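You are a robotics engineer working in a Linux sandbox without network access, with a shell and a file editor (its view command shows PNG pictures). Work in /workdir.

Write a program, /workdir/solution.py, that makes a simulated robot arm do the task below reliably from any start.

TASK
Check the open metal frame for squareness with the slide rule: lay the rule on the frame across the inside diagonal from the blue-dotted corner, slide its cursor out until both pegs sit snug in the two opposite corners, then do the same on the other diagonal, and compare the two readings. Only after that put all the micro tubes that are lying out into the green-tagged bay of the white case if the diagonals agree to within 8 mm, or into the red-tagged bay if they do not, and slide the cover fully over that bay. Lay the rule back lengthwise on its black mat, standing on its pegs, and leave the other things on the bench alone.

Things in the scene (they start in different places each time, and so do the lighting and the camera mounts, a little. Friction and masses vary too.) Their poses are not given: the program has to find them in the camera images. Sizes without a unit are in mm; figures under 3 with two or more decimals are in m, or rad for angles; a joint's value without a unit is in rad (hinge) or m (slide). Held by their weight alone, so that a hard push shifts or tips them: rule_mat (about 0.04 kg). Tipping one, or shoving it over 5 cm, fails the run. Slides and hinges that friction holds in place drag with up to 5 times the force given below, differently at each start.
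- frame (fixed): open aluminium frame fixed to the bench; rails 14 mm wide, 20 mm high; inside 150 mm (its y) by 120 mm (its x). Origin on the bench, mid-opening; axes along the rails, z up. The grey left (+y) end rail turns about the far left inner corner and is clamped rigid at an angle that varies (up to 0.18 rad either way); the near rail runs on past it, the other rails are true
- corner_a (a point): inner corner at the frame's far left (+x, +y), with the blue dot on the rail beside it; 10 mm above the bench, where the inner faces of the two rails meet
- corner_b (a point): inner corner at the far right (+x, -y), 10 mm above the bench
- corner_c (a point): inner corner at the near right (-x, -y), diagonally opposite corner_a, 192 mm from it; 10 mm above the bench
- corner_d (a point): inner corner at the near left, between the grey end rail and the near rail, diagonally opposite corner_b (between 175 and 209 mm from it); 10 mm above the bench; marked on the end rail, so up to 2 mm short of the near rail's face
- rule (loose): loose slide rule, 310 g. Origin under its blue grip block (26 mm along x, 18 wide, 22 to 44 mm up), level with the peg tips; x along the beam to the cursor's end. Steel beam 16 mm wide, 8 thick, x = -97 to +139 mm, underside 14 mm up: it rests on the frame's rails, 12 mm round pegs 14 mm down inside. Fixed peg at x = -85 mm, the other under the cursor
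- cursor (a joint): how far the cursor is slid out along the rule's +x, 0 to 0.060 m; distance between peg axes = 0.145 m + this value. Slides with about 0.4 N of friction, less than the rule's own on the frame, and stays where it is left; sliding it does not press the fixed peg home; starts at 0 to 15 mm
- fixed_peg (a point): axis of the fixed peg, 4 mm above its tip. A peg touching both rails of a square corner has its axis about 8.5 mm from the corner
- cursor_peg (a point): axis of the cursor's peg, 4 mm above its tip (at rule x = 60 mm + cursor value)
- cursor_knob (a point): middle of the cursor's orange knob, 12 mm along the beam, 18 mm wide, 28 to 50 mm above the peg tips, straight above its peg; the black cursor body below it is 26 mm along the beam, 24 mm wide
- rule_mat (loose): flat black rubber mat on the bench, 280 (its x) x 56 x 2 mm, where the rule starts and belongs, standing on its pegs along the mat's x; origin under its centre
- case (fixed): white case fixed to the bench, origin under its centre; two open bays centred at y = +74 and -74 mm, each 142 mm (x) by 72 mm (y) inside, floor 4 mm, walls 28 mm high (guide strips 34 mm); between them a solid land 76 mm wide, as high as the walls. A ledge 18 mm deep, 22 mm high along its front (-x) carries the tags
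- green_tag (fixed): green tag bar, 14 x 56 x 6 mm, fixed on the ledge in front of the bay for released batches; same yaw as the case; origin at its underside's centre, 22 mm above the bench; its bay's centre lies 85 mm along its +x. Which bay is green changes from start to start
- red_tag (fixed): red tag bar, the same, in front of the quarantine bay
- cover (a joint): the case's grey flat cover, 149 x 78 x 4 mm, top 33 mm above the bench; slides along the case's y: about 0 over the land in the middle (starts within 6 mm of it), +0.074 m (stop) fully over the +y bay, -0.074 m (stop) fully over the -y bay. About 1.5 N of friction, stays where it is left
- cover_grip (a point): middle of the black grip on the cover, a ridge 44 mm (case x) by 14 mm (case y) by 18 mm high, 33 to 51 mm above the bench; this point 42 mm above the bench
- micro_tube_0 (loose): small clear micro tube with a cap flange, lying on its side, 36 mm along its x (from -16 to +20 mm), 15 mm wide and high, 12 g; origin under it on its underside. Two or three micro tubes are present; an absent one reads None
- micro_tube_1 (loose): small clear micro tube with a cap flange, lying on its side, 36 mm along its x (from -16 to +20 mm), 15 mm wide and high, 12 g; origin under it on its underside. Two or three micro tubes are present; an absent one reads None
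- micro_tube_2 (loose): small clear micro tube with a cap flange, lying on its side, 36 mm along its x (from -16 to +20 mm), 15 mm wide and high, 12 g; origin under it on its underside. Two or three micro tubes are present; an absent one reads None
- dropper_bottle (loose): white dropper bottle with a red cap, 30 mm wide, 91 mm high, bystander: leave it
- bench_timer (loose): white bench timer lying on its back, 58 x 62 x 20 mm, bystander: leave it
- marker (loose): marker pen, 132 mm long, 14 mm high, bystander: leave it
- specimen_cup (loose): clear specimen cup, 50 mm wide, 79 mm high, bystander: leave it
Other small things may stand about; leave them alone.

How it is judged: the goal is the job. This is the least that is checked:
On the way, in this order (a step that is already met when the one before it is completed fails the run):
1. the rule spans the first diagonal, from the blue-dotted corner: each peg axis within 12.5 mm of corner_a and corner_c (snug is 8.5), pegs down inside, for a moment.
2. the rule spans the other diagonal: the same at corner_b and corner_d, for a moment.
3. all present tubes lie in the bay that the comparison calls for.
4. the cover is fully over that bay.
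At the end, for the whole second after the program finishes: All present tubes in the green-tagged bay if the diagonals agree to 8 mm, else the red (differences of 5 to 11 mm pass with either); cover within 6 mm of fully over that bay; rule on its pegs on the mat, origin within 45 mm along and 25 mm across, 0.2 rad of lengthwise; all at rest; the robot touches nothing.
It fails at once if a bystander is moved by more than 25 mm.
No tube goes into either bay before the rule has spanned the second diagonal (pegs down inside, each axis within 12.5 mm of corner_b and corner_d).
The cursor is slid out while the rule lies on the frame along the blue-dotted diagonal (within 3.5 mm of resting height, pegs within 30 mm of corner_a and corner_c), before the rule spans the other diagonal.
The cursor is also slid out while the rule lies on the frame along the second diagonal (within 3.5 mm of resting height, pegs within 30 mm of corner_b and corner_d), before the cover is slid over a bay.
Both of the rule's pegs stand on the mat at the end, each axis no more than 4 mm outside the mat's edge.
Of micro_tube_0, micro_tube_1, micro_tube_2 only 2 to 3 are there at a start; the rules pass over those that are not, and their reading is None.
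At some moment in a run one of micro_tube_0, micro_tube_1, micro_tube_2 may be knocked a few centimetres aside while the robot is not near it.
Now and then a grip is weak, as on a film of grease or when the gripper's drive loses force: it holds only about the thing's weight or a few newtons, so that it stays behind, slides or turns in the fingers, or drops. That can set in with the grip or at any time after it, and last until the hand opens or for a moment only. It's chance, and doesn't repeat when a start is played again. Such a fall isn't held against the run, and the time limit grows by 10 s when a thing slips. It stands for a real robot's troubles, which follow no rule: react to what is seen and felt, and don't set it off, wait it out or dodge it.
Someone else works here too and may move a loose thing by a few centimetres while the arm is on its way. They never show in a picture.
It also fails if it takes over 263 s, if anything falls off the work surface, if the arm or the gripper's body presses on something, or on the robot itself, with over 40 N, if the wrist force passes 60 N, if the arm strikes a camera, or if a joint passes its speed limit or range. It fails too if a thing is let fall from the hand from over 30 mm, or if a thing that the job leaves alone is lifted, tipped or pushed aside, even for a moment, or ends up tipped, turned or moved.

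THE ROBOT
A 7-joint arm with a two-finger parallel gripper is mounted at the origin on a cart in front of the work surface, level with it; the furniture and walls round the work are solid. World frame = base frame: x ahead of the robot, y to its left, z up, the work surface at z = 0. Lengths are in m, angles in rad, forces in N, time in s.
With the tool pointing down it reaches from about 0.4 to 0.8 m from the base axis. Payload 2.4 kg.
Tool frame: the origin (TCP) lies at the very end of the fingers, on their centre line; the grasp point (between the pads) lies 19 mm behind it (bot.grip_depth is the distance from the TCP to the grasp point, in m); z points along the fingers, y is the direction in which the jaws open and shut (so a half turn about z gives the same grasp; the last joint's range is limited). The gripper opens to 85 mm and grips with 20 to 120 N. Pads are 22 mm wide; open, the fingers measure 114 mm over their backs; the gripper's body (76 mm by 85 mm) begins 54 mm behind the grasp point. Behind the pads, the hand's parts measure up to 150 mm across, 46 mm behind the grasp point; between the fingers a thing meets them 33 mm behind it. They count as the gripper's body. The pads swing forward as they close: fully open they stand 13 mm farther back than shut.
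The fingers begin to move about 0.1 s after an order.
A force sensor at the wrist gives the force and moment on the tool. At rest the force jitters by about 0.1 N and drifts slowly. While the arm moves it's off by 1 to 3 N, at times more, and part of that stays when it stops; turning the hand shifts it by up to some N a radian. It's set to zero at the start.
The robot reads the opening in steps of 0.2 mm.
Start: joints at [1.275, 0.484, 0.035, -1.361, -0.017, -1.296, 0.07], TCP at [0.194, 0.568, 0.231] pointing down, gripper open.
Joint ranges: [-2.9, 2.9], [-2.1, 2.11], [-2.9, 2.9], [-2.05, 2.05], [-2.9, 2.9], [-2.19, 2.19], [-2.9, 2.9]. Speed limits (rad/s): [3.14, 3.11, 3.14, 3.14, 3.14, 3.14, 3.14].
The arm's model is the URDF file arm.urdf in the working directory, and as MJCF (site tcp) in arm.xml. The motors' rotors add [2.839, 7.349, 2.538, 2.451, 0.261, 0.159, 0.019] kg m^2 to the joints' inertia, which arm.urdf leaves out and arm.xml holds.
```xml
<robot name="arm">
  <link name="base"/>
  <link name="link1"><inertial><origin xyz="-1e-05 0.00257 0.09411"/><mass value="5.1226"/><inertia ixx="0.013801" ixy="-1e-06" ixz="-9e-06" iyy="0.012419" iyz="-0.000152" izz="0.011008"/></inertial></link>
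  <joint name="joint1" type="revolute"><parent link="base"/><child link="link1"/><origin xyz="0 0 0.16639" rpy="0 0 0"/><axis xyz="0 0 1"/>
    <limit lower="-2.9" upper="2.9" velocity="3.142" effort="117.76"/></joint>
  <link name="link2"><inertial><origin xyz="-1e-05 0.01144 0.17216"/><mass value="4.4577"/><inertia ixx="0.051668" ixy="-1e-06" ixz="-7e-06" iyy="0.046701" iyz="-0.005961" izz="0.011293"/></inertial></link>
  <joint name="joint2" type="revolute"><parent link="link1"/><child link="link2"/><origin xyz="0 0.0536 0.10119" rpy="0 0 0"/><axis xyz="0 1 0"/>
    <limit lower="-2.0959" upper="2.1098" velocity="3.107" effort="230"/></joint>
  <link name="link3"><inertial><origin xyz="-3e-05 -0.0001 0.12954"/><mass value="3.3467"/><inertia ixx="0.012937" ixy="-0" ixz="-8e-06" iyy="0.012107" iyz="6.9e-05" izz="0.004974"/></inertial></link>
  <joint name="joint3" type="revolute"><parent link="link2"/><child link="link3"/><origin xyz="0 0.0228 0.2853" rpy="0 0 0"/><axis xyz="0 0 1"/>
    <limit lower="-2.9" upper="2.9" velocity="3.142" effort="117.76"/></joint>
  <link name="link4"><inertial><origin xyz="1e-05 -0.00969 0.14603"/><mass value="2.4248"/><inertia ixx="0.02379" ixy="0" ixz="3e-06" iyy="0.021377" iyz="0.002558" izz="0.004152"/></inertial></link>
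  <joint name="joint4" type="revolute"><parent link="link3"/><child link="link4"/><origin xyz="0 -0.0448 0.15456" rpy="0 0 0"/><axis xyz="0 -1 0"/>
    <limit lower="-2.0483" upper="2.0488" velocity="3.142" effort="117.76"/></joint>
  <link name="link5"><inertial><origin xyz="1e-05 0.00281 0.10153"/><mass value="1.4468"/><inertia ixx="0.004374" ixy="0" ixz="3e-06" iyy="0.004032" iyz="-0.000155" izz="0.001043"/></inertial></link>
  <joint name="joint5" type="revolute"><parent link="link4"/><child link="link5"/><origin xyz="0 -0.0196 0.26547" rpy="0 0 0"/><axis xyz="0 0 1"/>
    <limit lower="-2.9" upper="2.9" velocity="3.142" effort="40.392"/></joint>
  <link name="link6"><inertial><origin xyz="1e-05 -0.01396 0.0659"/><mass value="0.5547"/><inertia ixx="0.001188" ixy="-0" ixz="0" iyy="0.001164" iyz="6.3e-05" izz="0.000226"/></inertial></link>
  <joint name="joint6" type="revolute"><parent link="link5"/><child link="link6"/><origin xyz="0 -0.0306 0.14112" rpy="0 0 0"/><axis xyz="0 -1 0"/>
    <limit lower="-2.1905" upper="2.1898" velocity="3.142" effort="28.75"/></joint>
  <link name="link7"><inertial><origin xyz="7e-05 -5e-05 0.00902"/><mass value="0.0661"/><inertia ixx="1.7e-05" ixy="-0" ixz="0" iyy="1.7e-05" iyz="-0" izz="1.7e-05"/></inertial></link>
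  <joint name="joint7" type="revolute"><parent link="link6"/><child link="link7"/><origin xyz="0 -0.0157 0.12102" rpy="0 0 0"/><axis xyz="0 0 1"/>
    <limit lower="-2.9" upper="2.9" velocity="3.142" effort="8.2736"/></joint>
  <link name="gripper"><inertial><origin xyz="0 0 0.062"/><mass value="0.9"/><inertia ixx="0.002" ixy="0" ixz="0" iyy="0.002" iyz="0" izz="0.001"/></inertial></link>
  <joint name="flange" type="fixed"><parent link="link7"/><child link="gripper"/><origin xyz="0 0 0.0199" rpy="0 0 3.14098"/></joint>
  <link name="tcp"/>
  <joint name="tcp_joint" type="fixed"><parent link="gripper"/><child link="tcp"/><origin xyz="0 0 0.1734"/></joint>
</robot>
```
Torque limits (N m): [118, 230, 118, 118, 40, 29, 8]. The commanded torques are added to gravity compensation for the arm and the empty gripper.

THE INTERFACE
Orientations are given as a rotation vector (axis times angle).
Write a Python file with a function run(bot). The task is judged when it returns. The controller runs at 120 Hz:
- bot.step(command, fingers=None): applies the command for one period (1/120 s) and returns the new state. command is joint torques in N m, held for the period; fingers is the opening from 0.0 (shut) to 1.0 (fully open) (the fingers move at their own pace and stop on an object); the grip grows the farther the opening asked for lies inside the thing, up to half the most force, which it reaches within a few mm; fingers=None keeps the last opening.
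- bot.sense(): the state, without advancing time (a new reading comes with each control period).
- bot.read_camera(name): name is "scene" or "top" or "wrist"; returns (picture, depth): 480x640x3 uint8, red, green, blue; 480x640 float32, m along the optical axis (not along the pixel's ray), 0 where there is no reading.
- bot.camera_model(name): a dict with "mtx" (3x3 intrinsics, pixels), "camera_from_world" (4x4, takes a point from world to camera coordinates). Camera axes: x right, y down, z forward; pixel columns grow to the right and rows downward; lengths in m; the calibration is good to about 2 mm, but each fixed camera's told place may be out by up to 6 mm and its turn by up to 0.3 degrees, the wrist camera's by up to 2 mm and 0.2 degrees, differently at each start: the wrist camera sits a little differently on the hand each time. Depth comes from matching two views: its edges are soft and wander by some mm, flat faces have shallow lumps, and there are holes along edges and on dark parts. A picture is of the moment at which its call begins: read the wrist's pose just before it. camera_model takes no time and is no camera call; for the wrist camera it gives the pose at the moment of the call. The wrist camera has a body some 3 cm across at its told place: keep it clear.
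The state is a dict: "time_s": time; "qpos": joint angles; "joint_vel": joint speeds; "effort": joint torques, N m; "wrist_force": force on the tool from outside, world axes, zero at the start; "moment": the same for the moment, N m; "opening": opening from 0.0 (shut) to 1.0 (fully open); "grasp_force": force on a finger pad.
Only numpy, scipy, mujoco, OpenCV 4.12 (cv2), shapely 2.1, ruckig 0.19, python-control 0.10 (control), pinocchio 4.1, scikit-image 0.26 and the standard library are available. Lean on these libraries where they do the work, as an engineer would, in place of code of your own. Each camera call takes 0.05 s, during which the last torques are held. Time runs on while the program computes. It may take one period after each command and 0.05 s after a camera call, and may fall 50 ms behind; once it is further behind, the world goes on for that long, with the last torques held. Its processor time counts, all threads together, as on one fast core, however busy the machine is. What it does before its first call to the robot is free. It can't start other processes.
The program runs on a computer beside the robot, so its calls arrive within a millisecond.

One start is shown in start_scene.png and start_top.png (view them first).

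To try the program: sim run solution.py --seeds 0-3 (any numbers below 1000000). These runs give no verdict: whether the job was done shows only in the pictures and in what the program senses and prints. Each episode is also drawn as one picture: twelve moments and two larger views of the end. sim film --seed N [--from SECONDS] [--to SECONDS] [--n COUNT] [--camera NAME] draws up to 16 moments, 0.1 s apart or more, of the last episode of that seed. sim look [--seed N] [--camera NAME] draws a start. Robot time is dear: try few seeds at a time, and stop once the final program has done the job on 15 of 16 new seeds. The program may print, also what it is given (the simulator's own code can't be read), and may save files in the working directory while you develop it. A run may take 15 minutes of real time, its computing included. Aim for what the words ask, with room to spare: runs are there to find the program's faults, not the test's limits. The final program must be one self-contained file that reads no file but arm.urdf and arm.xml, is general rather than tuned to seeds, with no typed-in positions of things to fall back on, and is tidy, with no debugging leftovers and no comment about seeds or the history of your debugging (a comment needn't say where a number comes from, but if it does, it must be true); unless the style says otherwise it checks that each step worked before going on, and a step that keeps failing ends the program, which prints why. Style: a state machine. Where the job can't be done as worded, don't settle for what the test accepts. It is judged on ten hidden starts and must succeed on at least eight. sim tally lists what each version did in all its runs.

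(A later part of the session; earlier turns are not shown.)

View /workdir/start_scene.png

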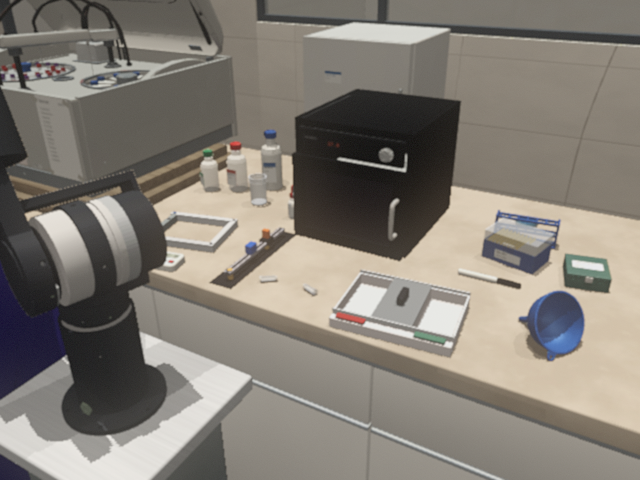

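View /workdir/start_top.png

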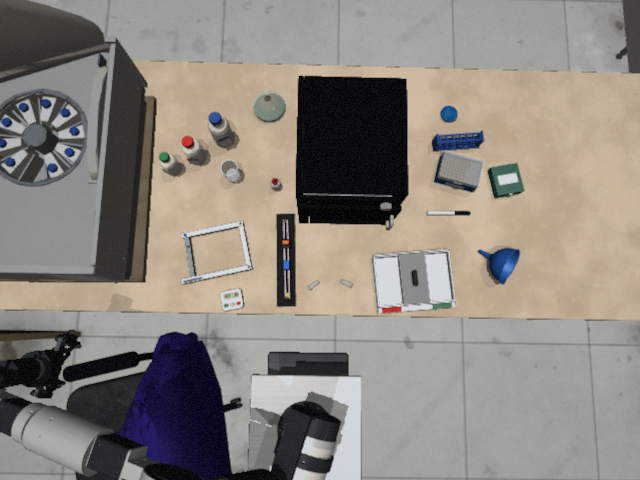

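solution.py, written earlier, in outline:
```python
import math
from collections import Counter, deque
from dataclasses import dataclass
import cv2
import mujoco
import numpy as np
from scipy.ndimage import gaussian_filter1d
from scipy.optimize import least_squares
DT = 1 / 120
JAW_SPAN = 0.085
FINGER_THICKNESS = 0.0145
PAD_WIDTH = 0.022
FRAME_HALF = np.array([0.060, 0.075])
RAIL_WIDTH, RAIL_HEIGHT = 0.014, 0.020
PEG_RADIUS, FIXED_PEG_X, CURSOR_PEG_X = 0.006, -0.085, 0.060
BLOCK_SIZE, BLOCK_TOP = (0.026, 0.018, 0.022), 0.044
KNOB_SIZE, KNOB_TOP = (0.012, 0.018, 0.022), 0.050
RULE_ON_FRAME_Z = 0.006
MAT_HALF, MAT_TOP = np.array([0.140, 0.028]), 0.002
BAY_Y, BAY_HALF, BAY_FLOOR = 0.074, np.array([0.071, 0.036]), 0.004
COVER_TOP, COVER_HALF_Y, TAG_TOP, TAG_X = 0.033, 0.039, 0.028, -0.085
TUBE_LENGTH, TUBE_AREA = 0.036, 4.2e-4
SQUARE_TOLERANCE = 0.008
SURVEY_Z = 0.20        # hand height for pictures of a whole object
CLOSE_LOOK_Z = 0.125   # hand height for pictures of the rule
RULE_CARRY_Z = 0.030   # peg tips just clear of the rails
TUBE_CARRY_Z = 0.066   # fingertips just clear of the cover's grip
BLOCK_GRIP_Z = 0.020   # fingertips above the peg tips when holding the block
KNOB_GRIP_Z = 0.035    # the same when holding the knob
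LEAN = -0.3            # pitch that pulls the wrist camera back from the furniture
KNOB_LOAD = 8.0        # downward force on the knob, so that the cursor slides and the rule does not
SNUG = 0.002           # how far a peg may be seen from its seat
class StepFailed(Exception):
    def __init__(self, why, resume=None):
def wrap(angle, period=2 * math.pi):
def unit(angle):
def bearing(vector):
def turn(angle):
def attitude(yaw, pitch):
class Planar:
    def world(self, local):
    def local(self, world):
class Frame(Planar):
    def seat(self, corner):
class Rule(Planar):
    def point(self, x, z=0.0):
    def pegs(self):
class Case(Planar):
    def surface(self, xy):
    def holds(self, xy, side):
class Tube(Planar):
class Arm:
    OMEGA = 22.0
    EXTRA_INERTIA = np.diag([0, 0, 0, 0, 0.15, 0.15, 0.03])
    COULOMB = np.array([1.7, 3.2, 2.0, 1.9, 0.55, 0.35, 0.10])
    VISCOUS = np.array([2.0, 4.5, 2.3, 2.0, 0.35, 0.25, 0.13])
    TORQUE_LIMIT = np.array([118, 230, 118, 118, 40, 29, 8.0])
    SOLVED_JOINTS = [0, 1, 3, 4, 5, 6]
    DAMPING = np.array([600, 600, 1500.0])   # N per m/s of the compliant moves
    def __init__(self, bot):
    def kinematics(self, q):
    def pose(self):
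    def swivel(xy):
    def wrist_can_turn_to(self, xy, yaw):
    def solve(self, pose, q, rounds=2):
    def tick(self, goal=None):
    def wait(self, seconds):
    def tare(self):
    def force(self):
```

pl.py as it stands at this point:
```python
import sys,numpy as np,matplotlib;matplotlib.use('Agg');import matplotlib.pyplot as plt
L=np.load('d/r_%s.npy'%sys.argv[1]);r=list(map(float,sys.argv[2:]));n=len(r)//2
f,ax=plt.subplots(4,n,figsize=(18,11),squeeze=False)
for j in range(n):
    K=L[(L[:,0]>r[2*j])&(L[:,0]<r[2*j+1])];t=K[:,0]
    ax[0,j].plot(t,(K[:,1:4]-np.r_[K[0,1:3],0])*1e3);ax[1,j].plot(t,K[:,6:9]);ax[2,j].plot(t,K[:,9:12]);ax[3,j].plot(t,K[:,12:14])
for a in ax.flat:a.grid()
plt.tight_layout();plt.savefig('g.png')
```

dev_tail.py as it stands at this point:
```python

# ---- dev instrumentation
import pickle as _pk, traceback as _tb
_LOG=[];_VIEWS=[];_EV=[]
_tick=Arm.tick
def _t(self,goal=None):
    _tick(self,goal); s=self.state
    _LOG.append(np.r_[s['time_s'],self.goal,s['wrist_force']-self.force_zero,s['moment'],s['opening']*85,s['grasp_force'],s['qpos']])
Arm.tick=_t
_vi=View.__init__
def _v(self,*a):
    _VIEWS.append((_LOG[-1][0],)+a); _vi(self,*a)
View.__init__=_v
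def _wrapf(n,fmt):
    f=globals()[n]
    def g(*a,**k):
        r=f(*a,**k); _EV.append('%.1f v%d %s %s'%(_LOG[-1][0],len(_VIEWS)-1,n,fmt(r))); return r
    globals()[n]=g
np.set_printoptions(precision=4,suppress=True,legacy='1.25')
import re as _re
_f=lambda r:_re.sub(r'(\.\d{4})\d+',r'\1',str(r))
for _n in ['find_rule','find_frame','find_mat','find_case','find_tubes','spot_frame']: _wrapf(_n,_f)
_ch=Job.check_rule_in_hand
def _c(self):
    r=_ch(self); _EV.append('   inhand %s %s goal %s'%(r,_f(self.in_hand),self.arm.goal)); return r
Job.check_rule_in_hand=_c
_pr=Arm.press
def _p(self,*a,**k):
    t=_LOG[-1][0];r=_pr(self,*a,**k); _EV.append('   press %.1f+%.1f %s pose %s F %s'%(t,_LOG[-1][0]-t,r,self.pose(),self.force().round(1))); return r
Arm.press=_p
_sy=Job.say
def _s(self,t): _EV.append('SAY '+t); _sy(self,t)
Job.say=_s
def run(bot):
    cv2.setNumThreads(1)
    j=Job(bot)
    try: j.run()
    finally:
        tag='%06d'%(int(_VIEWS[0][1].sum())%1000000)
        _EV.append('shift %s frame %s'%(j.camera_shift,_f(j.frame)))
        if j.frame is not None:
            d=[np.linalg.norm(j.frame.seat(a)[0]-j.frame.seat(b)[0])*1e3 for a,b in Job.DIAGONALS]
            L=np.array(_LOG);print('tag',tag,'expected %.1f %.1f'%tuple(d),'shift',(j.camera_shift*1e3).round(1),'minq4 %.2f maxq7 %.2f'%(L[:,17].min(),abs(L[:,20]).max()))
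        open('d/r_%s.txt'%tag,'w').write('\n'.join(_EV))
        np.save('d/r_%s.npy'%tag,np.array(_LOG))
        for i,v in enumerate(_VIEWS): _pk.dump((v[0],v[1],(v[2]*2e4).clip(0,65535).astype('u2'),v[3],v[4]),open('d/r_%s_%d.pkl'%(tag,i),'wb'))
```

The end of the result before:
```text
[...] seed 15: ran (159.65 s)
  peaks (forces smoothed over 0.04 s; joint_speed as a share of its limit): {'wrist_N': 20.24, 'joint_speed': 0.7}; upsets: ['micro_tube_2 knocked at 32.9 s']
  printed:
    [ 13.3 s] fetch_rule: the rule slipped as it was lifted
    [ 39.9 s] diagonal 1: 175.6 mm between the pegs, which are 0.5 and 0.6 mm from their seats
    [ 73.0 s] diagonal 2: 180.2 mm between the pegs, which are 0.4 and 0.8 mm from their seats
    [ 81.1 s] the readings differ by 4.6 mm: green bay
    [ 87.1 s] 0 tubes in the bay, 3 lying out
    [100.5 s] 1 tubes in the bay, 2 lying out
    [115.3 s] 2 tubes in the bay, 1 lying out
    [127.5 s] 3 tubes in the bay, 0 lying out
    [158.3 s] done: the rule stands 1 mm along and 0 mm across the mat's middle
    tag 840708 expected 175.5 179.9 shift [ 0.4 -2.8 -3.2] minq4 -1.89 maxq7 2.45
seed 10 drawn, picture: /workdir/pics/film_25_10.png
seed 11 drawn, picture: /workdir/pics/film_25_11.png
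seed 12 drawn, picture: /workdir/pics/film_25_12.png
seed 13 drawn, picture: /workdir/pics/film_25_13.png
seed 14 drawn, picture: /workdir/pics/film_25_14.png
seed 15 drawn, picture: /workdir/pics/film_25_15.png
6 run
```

```bash
cd /workdir; cat > pe.py <<'E'
import sys,numpy as np,matplotlib;matplotlib.use('Agg');import matplotlib.pyplot as plt
ev=[a.split(':') for a in sys.argv[1:]];n=len(ev)
f,ax=plt.subplots(4,n,figsize=(20,11),squeeze=False)
for j,(tag,t1) in enumerate(ev):
    L=np.load('d/r_%s.npy'%tag);t1=float(t1);K=L[(L[:,0]>t1-4.5)&(L[:,0]<t1)];t=K[:,0]
    ax[0,j].plot(t,(K[:,1:4]-np.r_[K[0,1:3],0])*1e3);ax[1,j].plot(t,K[:,6:9]);ax[2,j].plot(t,K[:,9:12]);ax[3,j].plot(t,K[:,12:14])
for a in ax.flat:a.grid()
plt.tight_layout();plt.savefig('g.png')
E
python pe.py 581717:42.5 581717:79.7 974423:94.1 974423:102.6 136849:97.2 417151:102.1 840708:13.3; head -16 d/r_840708.txt; grep -h find_frame d/r_*.txt
cat > fin.py <<'E'
import sys,cv2,numpy as np
ims=[cv2.imread(f)[675:,600:][130:340,100:500] for f in sys.argv[1:]]
while len(ims)%3: ims.append(ims[0]*0)
cv2.imwrite('m.png',cv2.resize(np.vstack([np.hstack(ims[i:i+3]) for i in range(0,len(ims),3)]),None,fx=1.4,fy=1.4))
E
python fin.py pics/film_25_*
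```

View /workdir/g.png

View /workdir/m.png

```text
0.4 v0 spot_frame Frame(xy=array([0.52, 0.3 ]), yaw=-0.3000, skew=0.0)
0.6 v0 find_mat Planar(xy=array([0.4827, 0.0782]), yaw=0.0726)
3.9 v2 find_frame Frame(xy=array([0.5226, 0.2923]), yaw=-0.2257, skew=0.0653)
6.0 v3 find_frame Frame(xy=array([0.5269, 0.2929]), yaw=-0.2319, skew=0.0380)
7.9 v4 find_rule (Rule(xy=array([0.4652, 0.0767]), yaw=0.0983, z=0.0010, pitch=0.0, cursor=0.0058), True)
11.2 v5 find_rule (Rule(xy=array([0.4676, 0.0764]), yaw=0.0997, z=0.0243, pitch=0.0, cursor=0.0056), True)
   inhand False (array([ 0.0003, -0.    , -0.0256]), 0.0) goal [0.4672 0.0769 0.05   0.0983 0.    ]
SAY fetch_rule: the rule slipped as it was lifted
14.1 v6 find_rule (Rule(xy=array([0.4675, 0.077 ]), yaw=0.0993, z=0.0010, pitch=0.0, cursor=0.0055), True)
17.4 v7 find_rule (Rule(xy=array([0.4694, 0.0768]), yaw=0.0986, z=0.0289, pitch=0.0, cursor=0.0053), True)
   inhand True (array([-0.   , -0.   , -0.021]), 0.0) goal [0.4694 0.0772 0.05   0.0994 0.    ]
20.9 v8 find_rule (Rule(xy=array([0.5297, 0.2941]), yaw=0.6799, z=0.0303, pitch=0.0, cursor=0.0054), True)
   inhand True (array([ 0.0003, -0.    , -0.0206]), 0.0) goal [0.5291 0.2943 0.051  0.679  0.    ]
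   press 22.7+1.2 True pose [ 0.5228  0.2901  0.029   0.6848 -0.0053] F [6.4 4.1 1.1]
   press 23.9+3.1 True pose [ 0.5234  0.2897  0.0256  0.678  -0.0004] F [1.9 1.6 4.7]
28.7 v9 find_rule (Rule(xy=array([0.5233, 0.2895]), yaw=0.6773, z=0.0050, pitch=0.0, cursor=0.0054), True)
4.0 v2 find_frame Frame(xy=array([0.5343, 0.2927]), yaw=-0.1189, skew=0.1848)
6.2 v3 find_frame Frame(xy=array([0.533 , 0.2918]), yaw=-0.1201, skew=0.1763)
3.8 v2 find_frame Frame(xy=array([0.5023, 0.2985]), yaw=-0.1608, skew=0.1450)
5.9 v3 find_frame Frame(xy=array([0.5041, 0.2976]), yaw=-0.1643, skew=0.1246)
4.0 v2 find_frame Frame(xy=array([0.531 , 0.2681]), yaw=0.1792, skew=-0.0751)
6.2 v3 find_frame Frame(xy=array([0.5316, 0.2687]), yaw=0.1763, skew=-0.0865)
4.1 v2 find_frame Frame(xy=array([0.5357, 0.2615]), yaw=-0.1786, skew=-0.1432)
6.2 v3 find_frame Frame(xy=array([0.5391, 0.2624]), yaw=-0.1754, skew=-0.1273)
3.9 v2 find_frame Frame(xy=array([0.5226, 0.2923]), yaw=-0.2257, skew=0.0653)
6.0 v3 find_frame Frame(xy=array([0.5269, 0.2929]), yaw=-0.2319, skew=0.0380)
3.8 v2 find_frame Frame(xy=array([0.4963, 0.274 ]), yaw=-0.2379, skew=0.1274)
5.9 v3 find_frame Frame(xy=array([0.4954, 0.2759]), yaw=-0.2363, skew=0.1272)
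```

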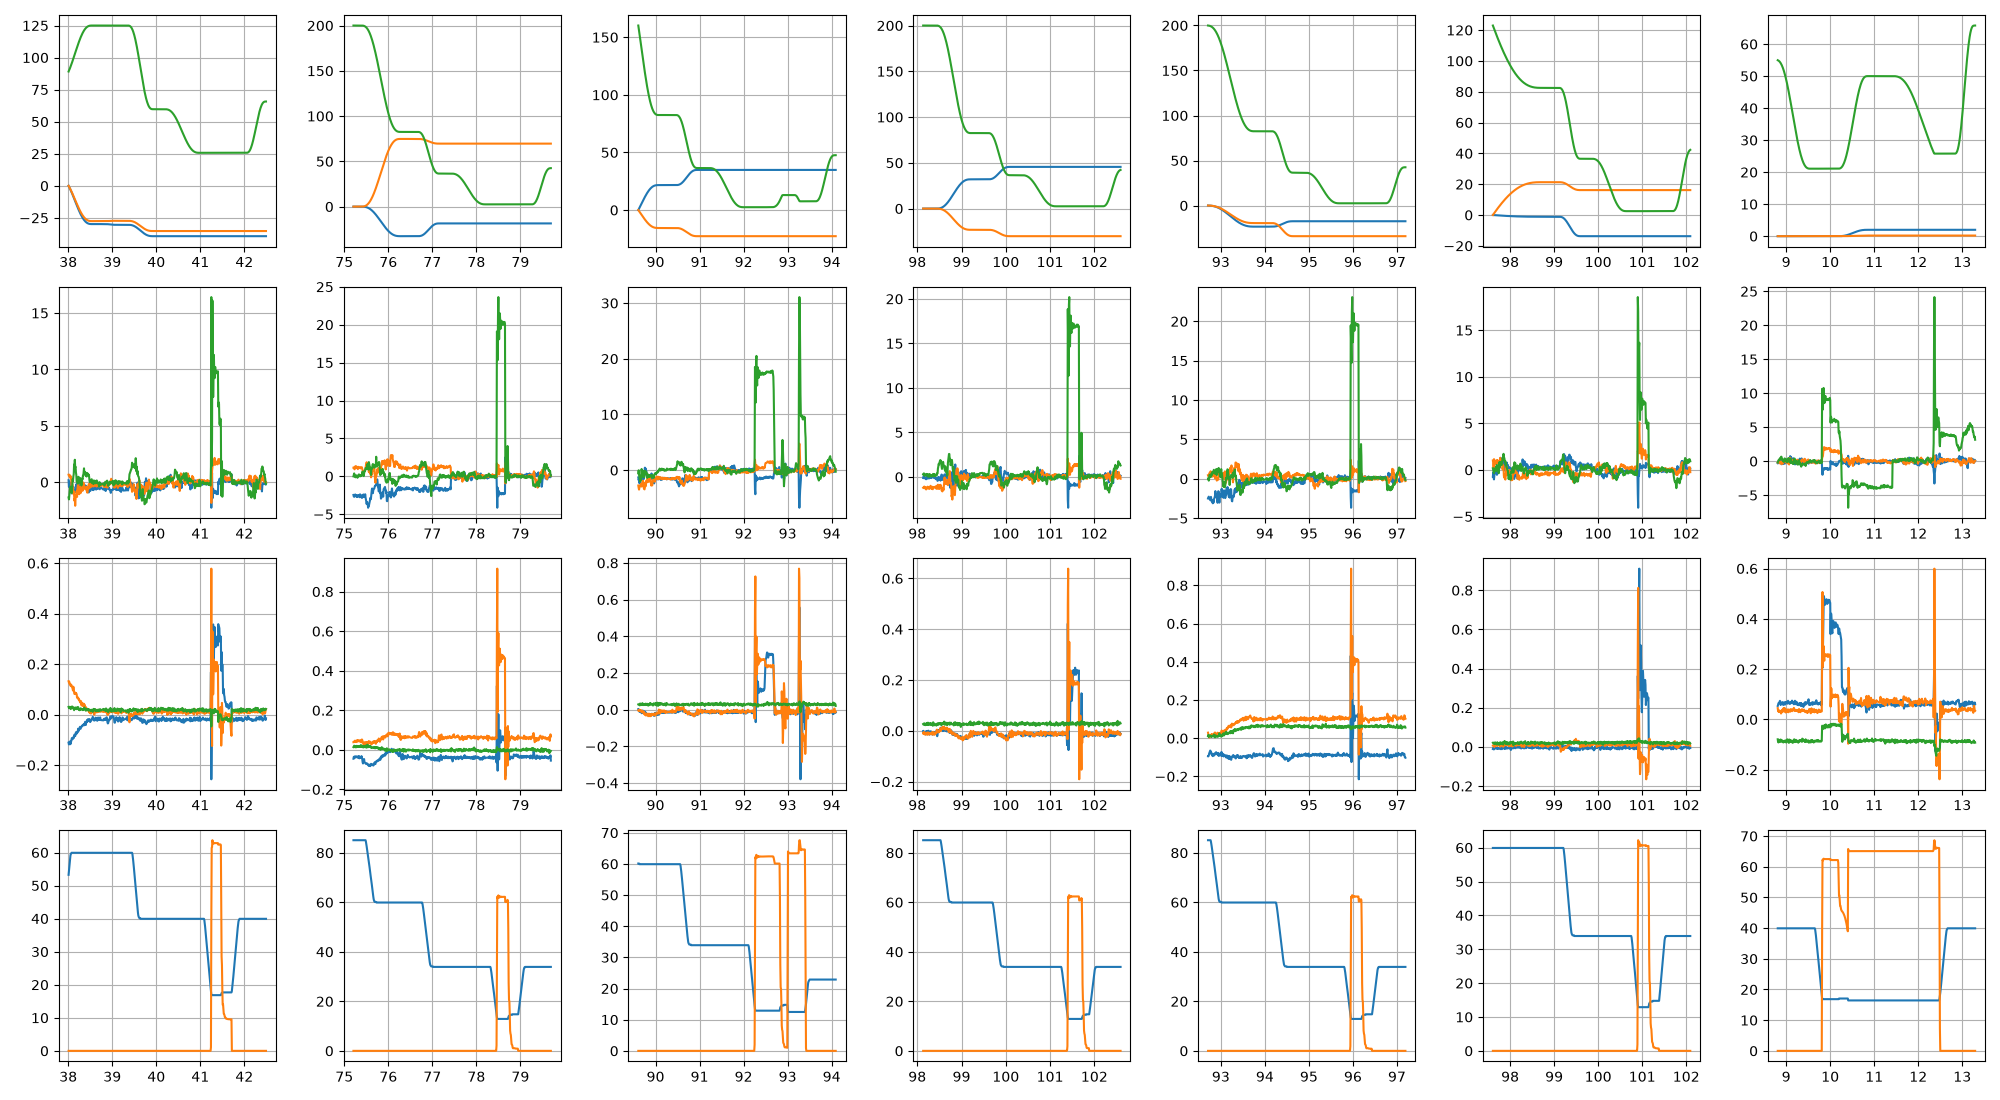

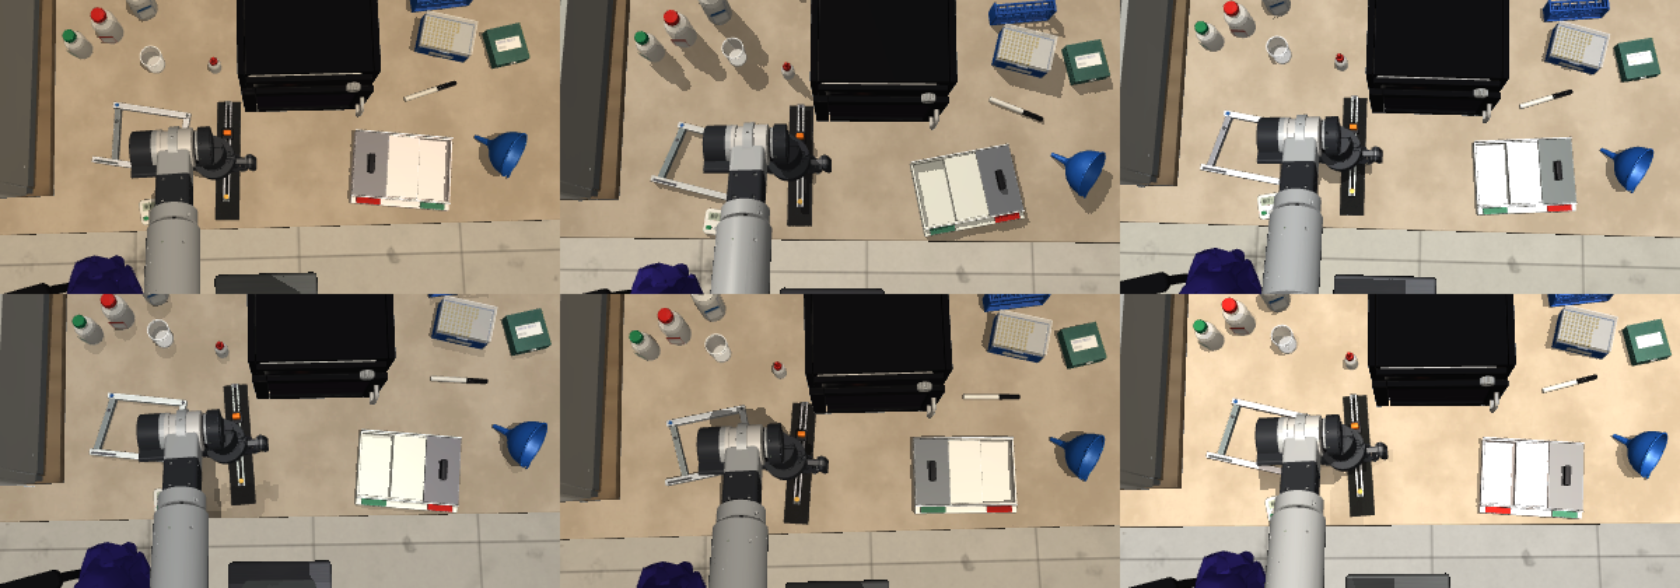

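```bash
cd /workdir; cat > ld.py <<'E'
import pickle,numpy as np,solution
from solution import *
np.set_printoptions(precision=4,suppress=True,legacy='1.25',linewidth=200)
def V(tag,i):
    t,p,d,K,W=pickle.load(open('d/r_%s_%d.pkl'%(tag,i),'rb'));return View(p,(d/2e4).astype('f4'),K,W)
E
cat > t4.py <<'E'
from ld import *
import re
ims=[];rm=solution.rail_middle
for tag in('840708','581717','974423'):
  fr=spot_frame(V(tag,0),lambda:0);row=[]
  for i in(2,3):
    v=V(tag,i);b=v.bench_height();v.z-=b;ms=[]
    def g(*a):
        r=rm(*a);ms.append(r);return r
    solution.rail_middle=g
    f=find_frame(v,fr,lambda:0);h,s=.115,.00035
    P=np.array([m for m in ms if m is not None]);o=rail_offsets(np.r_[f.xy,f.yaw,f.skew],P);print(tag,b,f,(o[abs(o).argmin(0),range(len(P))]*1e3).round(1))
    im=v.plan(v.picture[...,::-1].copy(),fr.xy,h,.02,s)
    for p in P: cv2.circle(im,tuple(((p-fr.xy+h)/s)[::-1].round().astype(int).tolist()),3,(0,0,255),-1)
    row.append(im)
  ims.append(np.vstack(row))
cv2.imwrite('m.png',np.hstack(ims))
ims=[]
for tag in('840708','581717','974423','069221','417151','136849'):
    i=[int(x) for x in re.findall(r'v(\d+) find_case',open('d/r_%s.txt'%tag).read())][-2]
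    v=V(tag,i);c=find_case(v);im=v.picture[...,::-1].copy();H=v.z-c.surface(v.points[...,:2]);im[(H>.0062)&(v.z<.06),2]=255;im[(H>.0062)&(v.z<.06),:2]//=2;ims.append(im)
cv2.imwrite('g.png',np.vstack([np.hstack(ims[:3]),np.hstack(ims[3:])]))
E
python t4.py
```

View /workdir/m.png

View /workdir/g.png

```text
840708 0.003211463335901499 Frame(xy=array([0.5226, 0.2923]), yaw=-0.2255721294971228, skew=0.06535694538786374) [-0.  -0.2 -0.1 -0.   0.1  0.1  0.2  0.  -0.   0.1  0.  -0.1  0.6 -0.   0.1  0.1  0.   0.2  0.1  0.  -0.   0.6  0.4  0.3  0.3  0.1 -0.2 -0.2]
840708 7.766689122945536e-06 Frame(xy=array([0.5269, 0.2928]), yaw=-0.2325751014506719, skew=0.038402534130945964) [-0.2 -0.2 -0.2 -0.4 -0.4 -0.5 -0.5 -1.2 -1.  -1.  -0.8 -0.  -0.5 -0.5 -0.2 -0.3 -0.3 -0.1 -0.1  0.1  0.1 -0.9 -0.7 -0.5 -0.3 -0.1  0.1  0.5]
581717 -0.0007811563555151224 Frame(xy=array([0.5357, 0.2615]), yaw=-0.17847248825234, skew=-0.14322375285382402) [-0.1 -0.3 -0.3 -0.5 -0.5 -0.5 -0.5 -0.5 -0.5 -0.5 -0.3 -0.3 -0.3 -0.1 -0.3 -0.3 -0.3 -0.1 -0.1 -0.   0.2 -1.5 -0.9 -0.6 -0.2 -0.1  0.2  0.4]
581717 6.912194658070803e-05 Frame(xy=array([0.5391, 0.2625]), yaw=-0.17498875174374906, skew=-0.12798012313855875) [-0.1 -0.1 -0.  -0.2 -0.2 -0.2 -0.2 -0.1 -0.1 -0.2 -0.2 -0.2 -0.2  0.2 -0.  -0.1 -0.1 -0.1 -0.1 -0.1  0.1 -0.2 -0.2 -0.  -0.3 -0.1  0.1  0.1]
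974423 -0.0002939708065241575 Frame(xy=array([0.4963, 0.274 ]), yaw=-0.23757070876361466, skew=0.12793628070317267) [-0.1 -0.2 -0.1 -0.2 -0.4 -0.3 -0.4 -0.3 -0.2 -0.3 -0.2 -0.2 -0.1 -0.2  0.  -0.1 -0.1  0.  -0.  -0.1  0.  -0.3 -0.1 -0.1 -0.1  0.1  0.1  0. ]
974423 -0.00020293667330406606 Frame(xy=array([0.4954, 0.2758]), yaw=-0.2371175159905382, skew=0.12717401699743228) [-0.  -0.1 -0.1 -0.2 -0.  -0.1 -0.2 -0.2 -0.1 -0.1 -0.  -0.2 -0.1 -0.  -0.2 -0.1 -0.  -0.1 -0.   0.1 -0.1 -0.5 -0.3 -0.4  0.  -0.   0.1  0.1]
```

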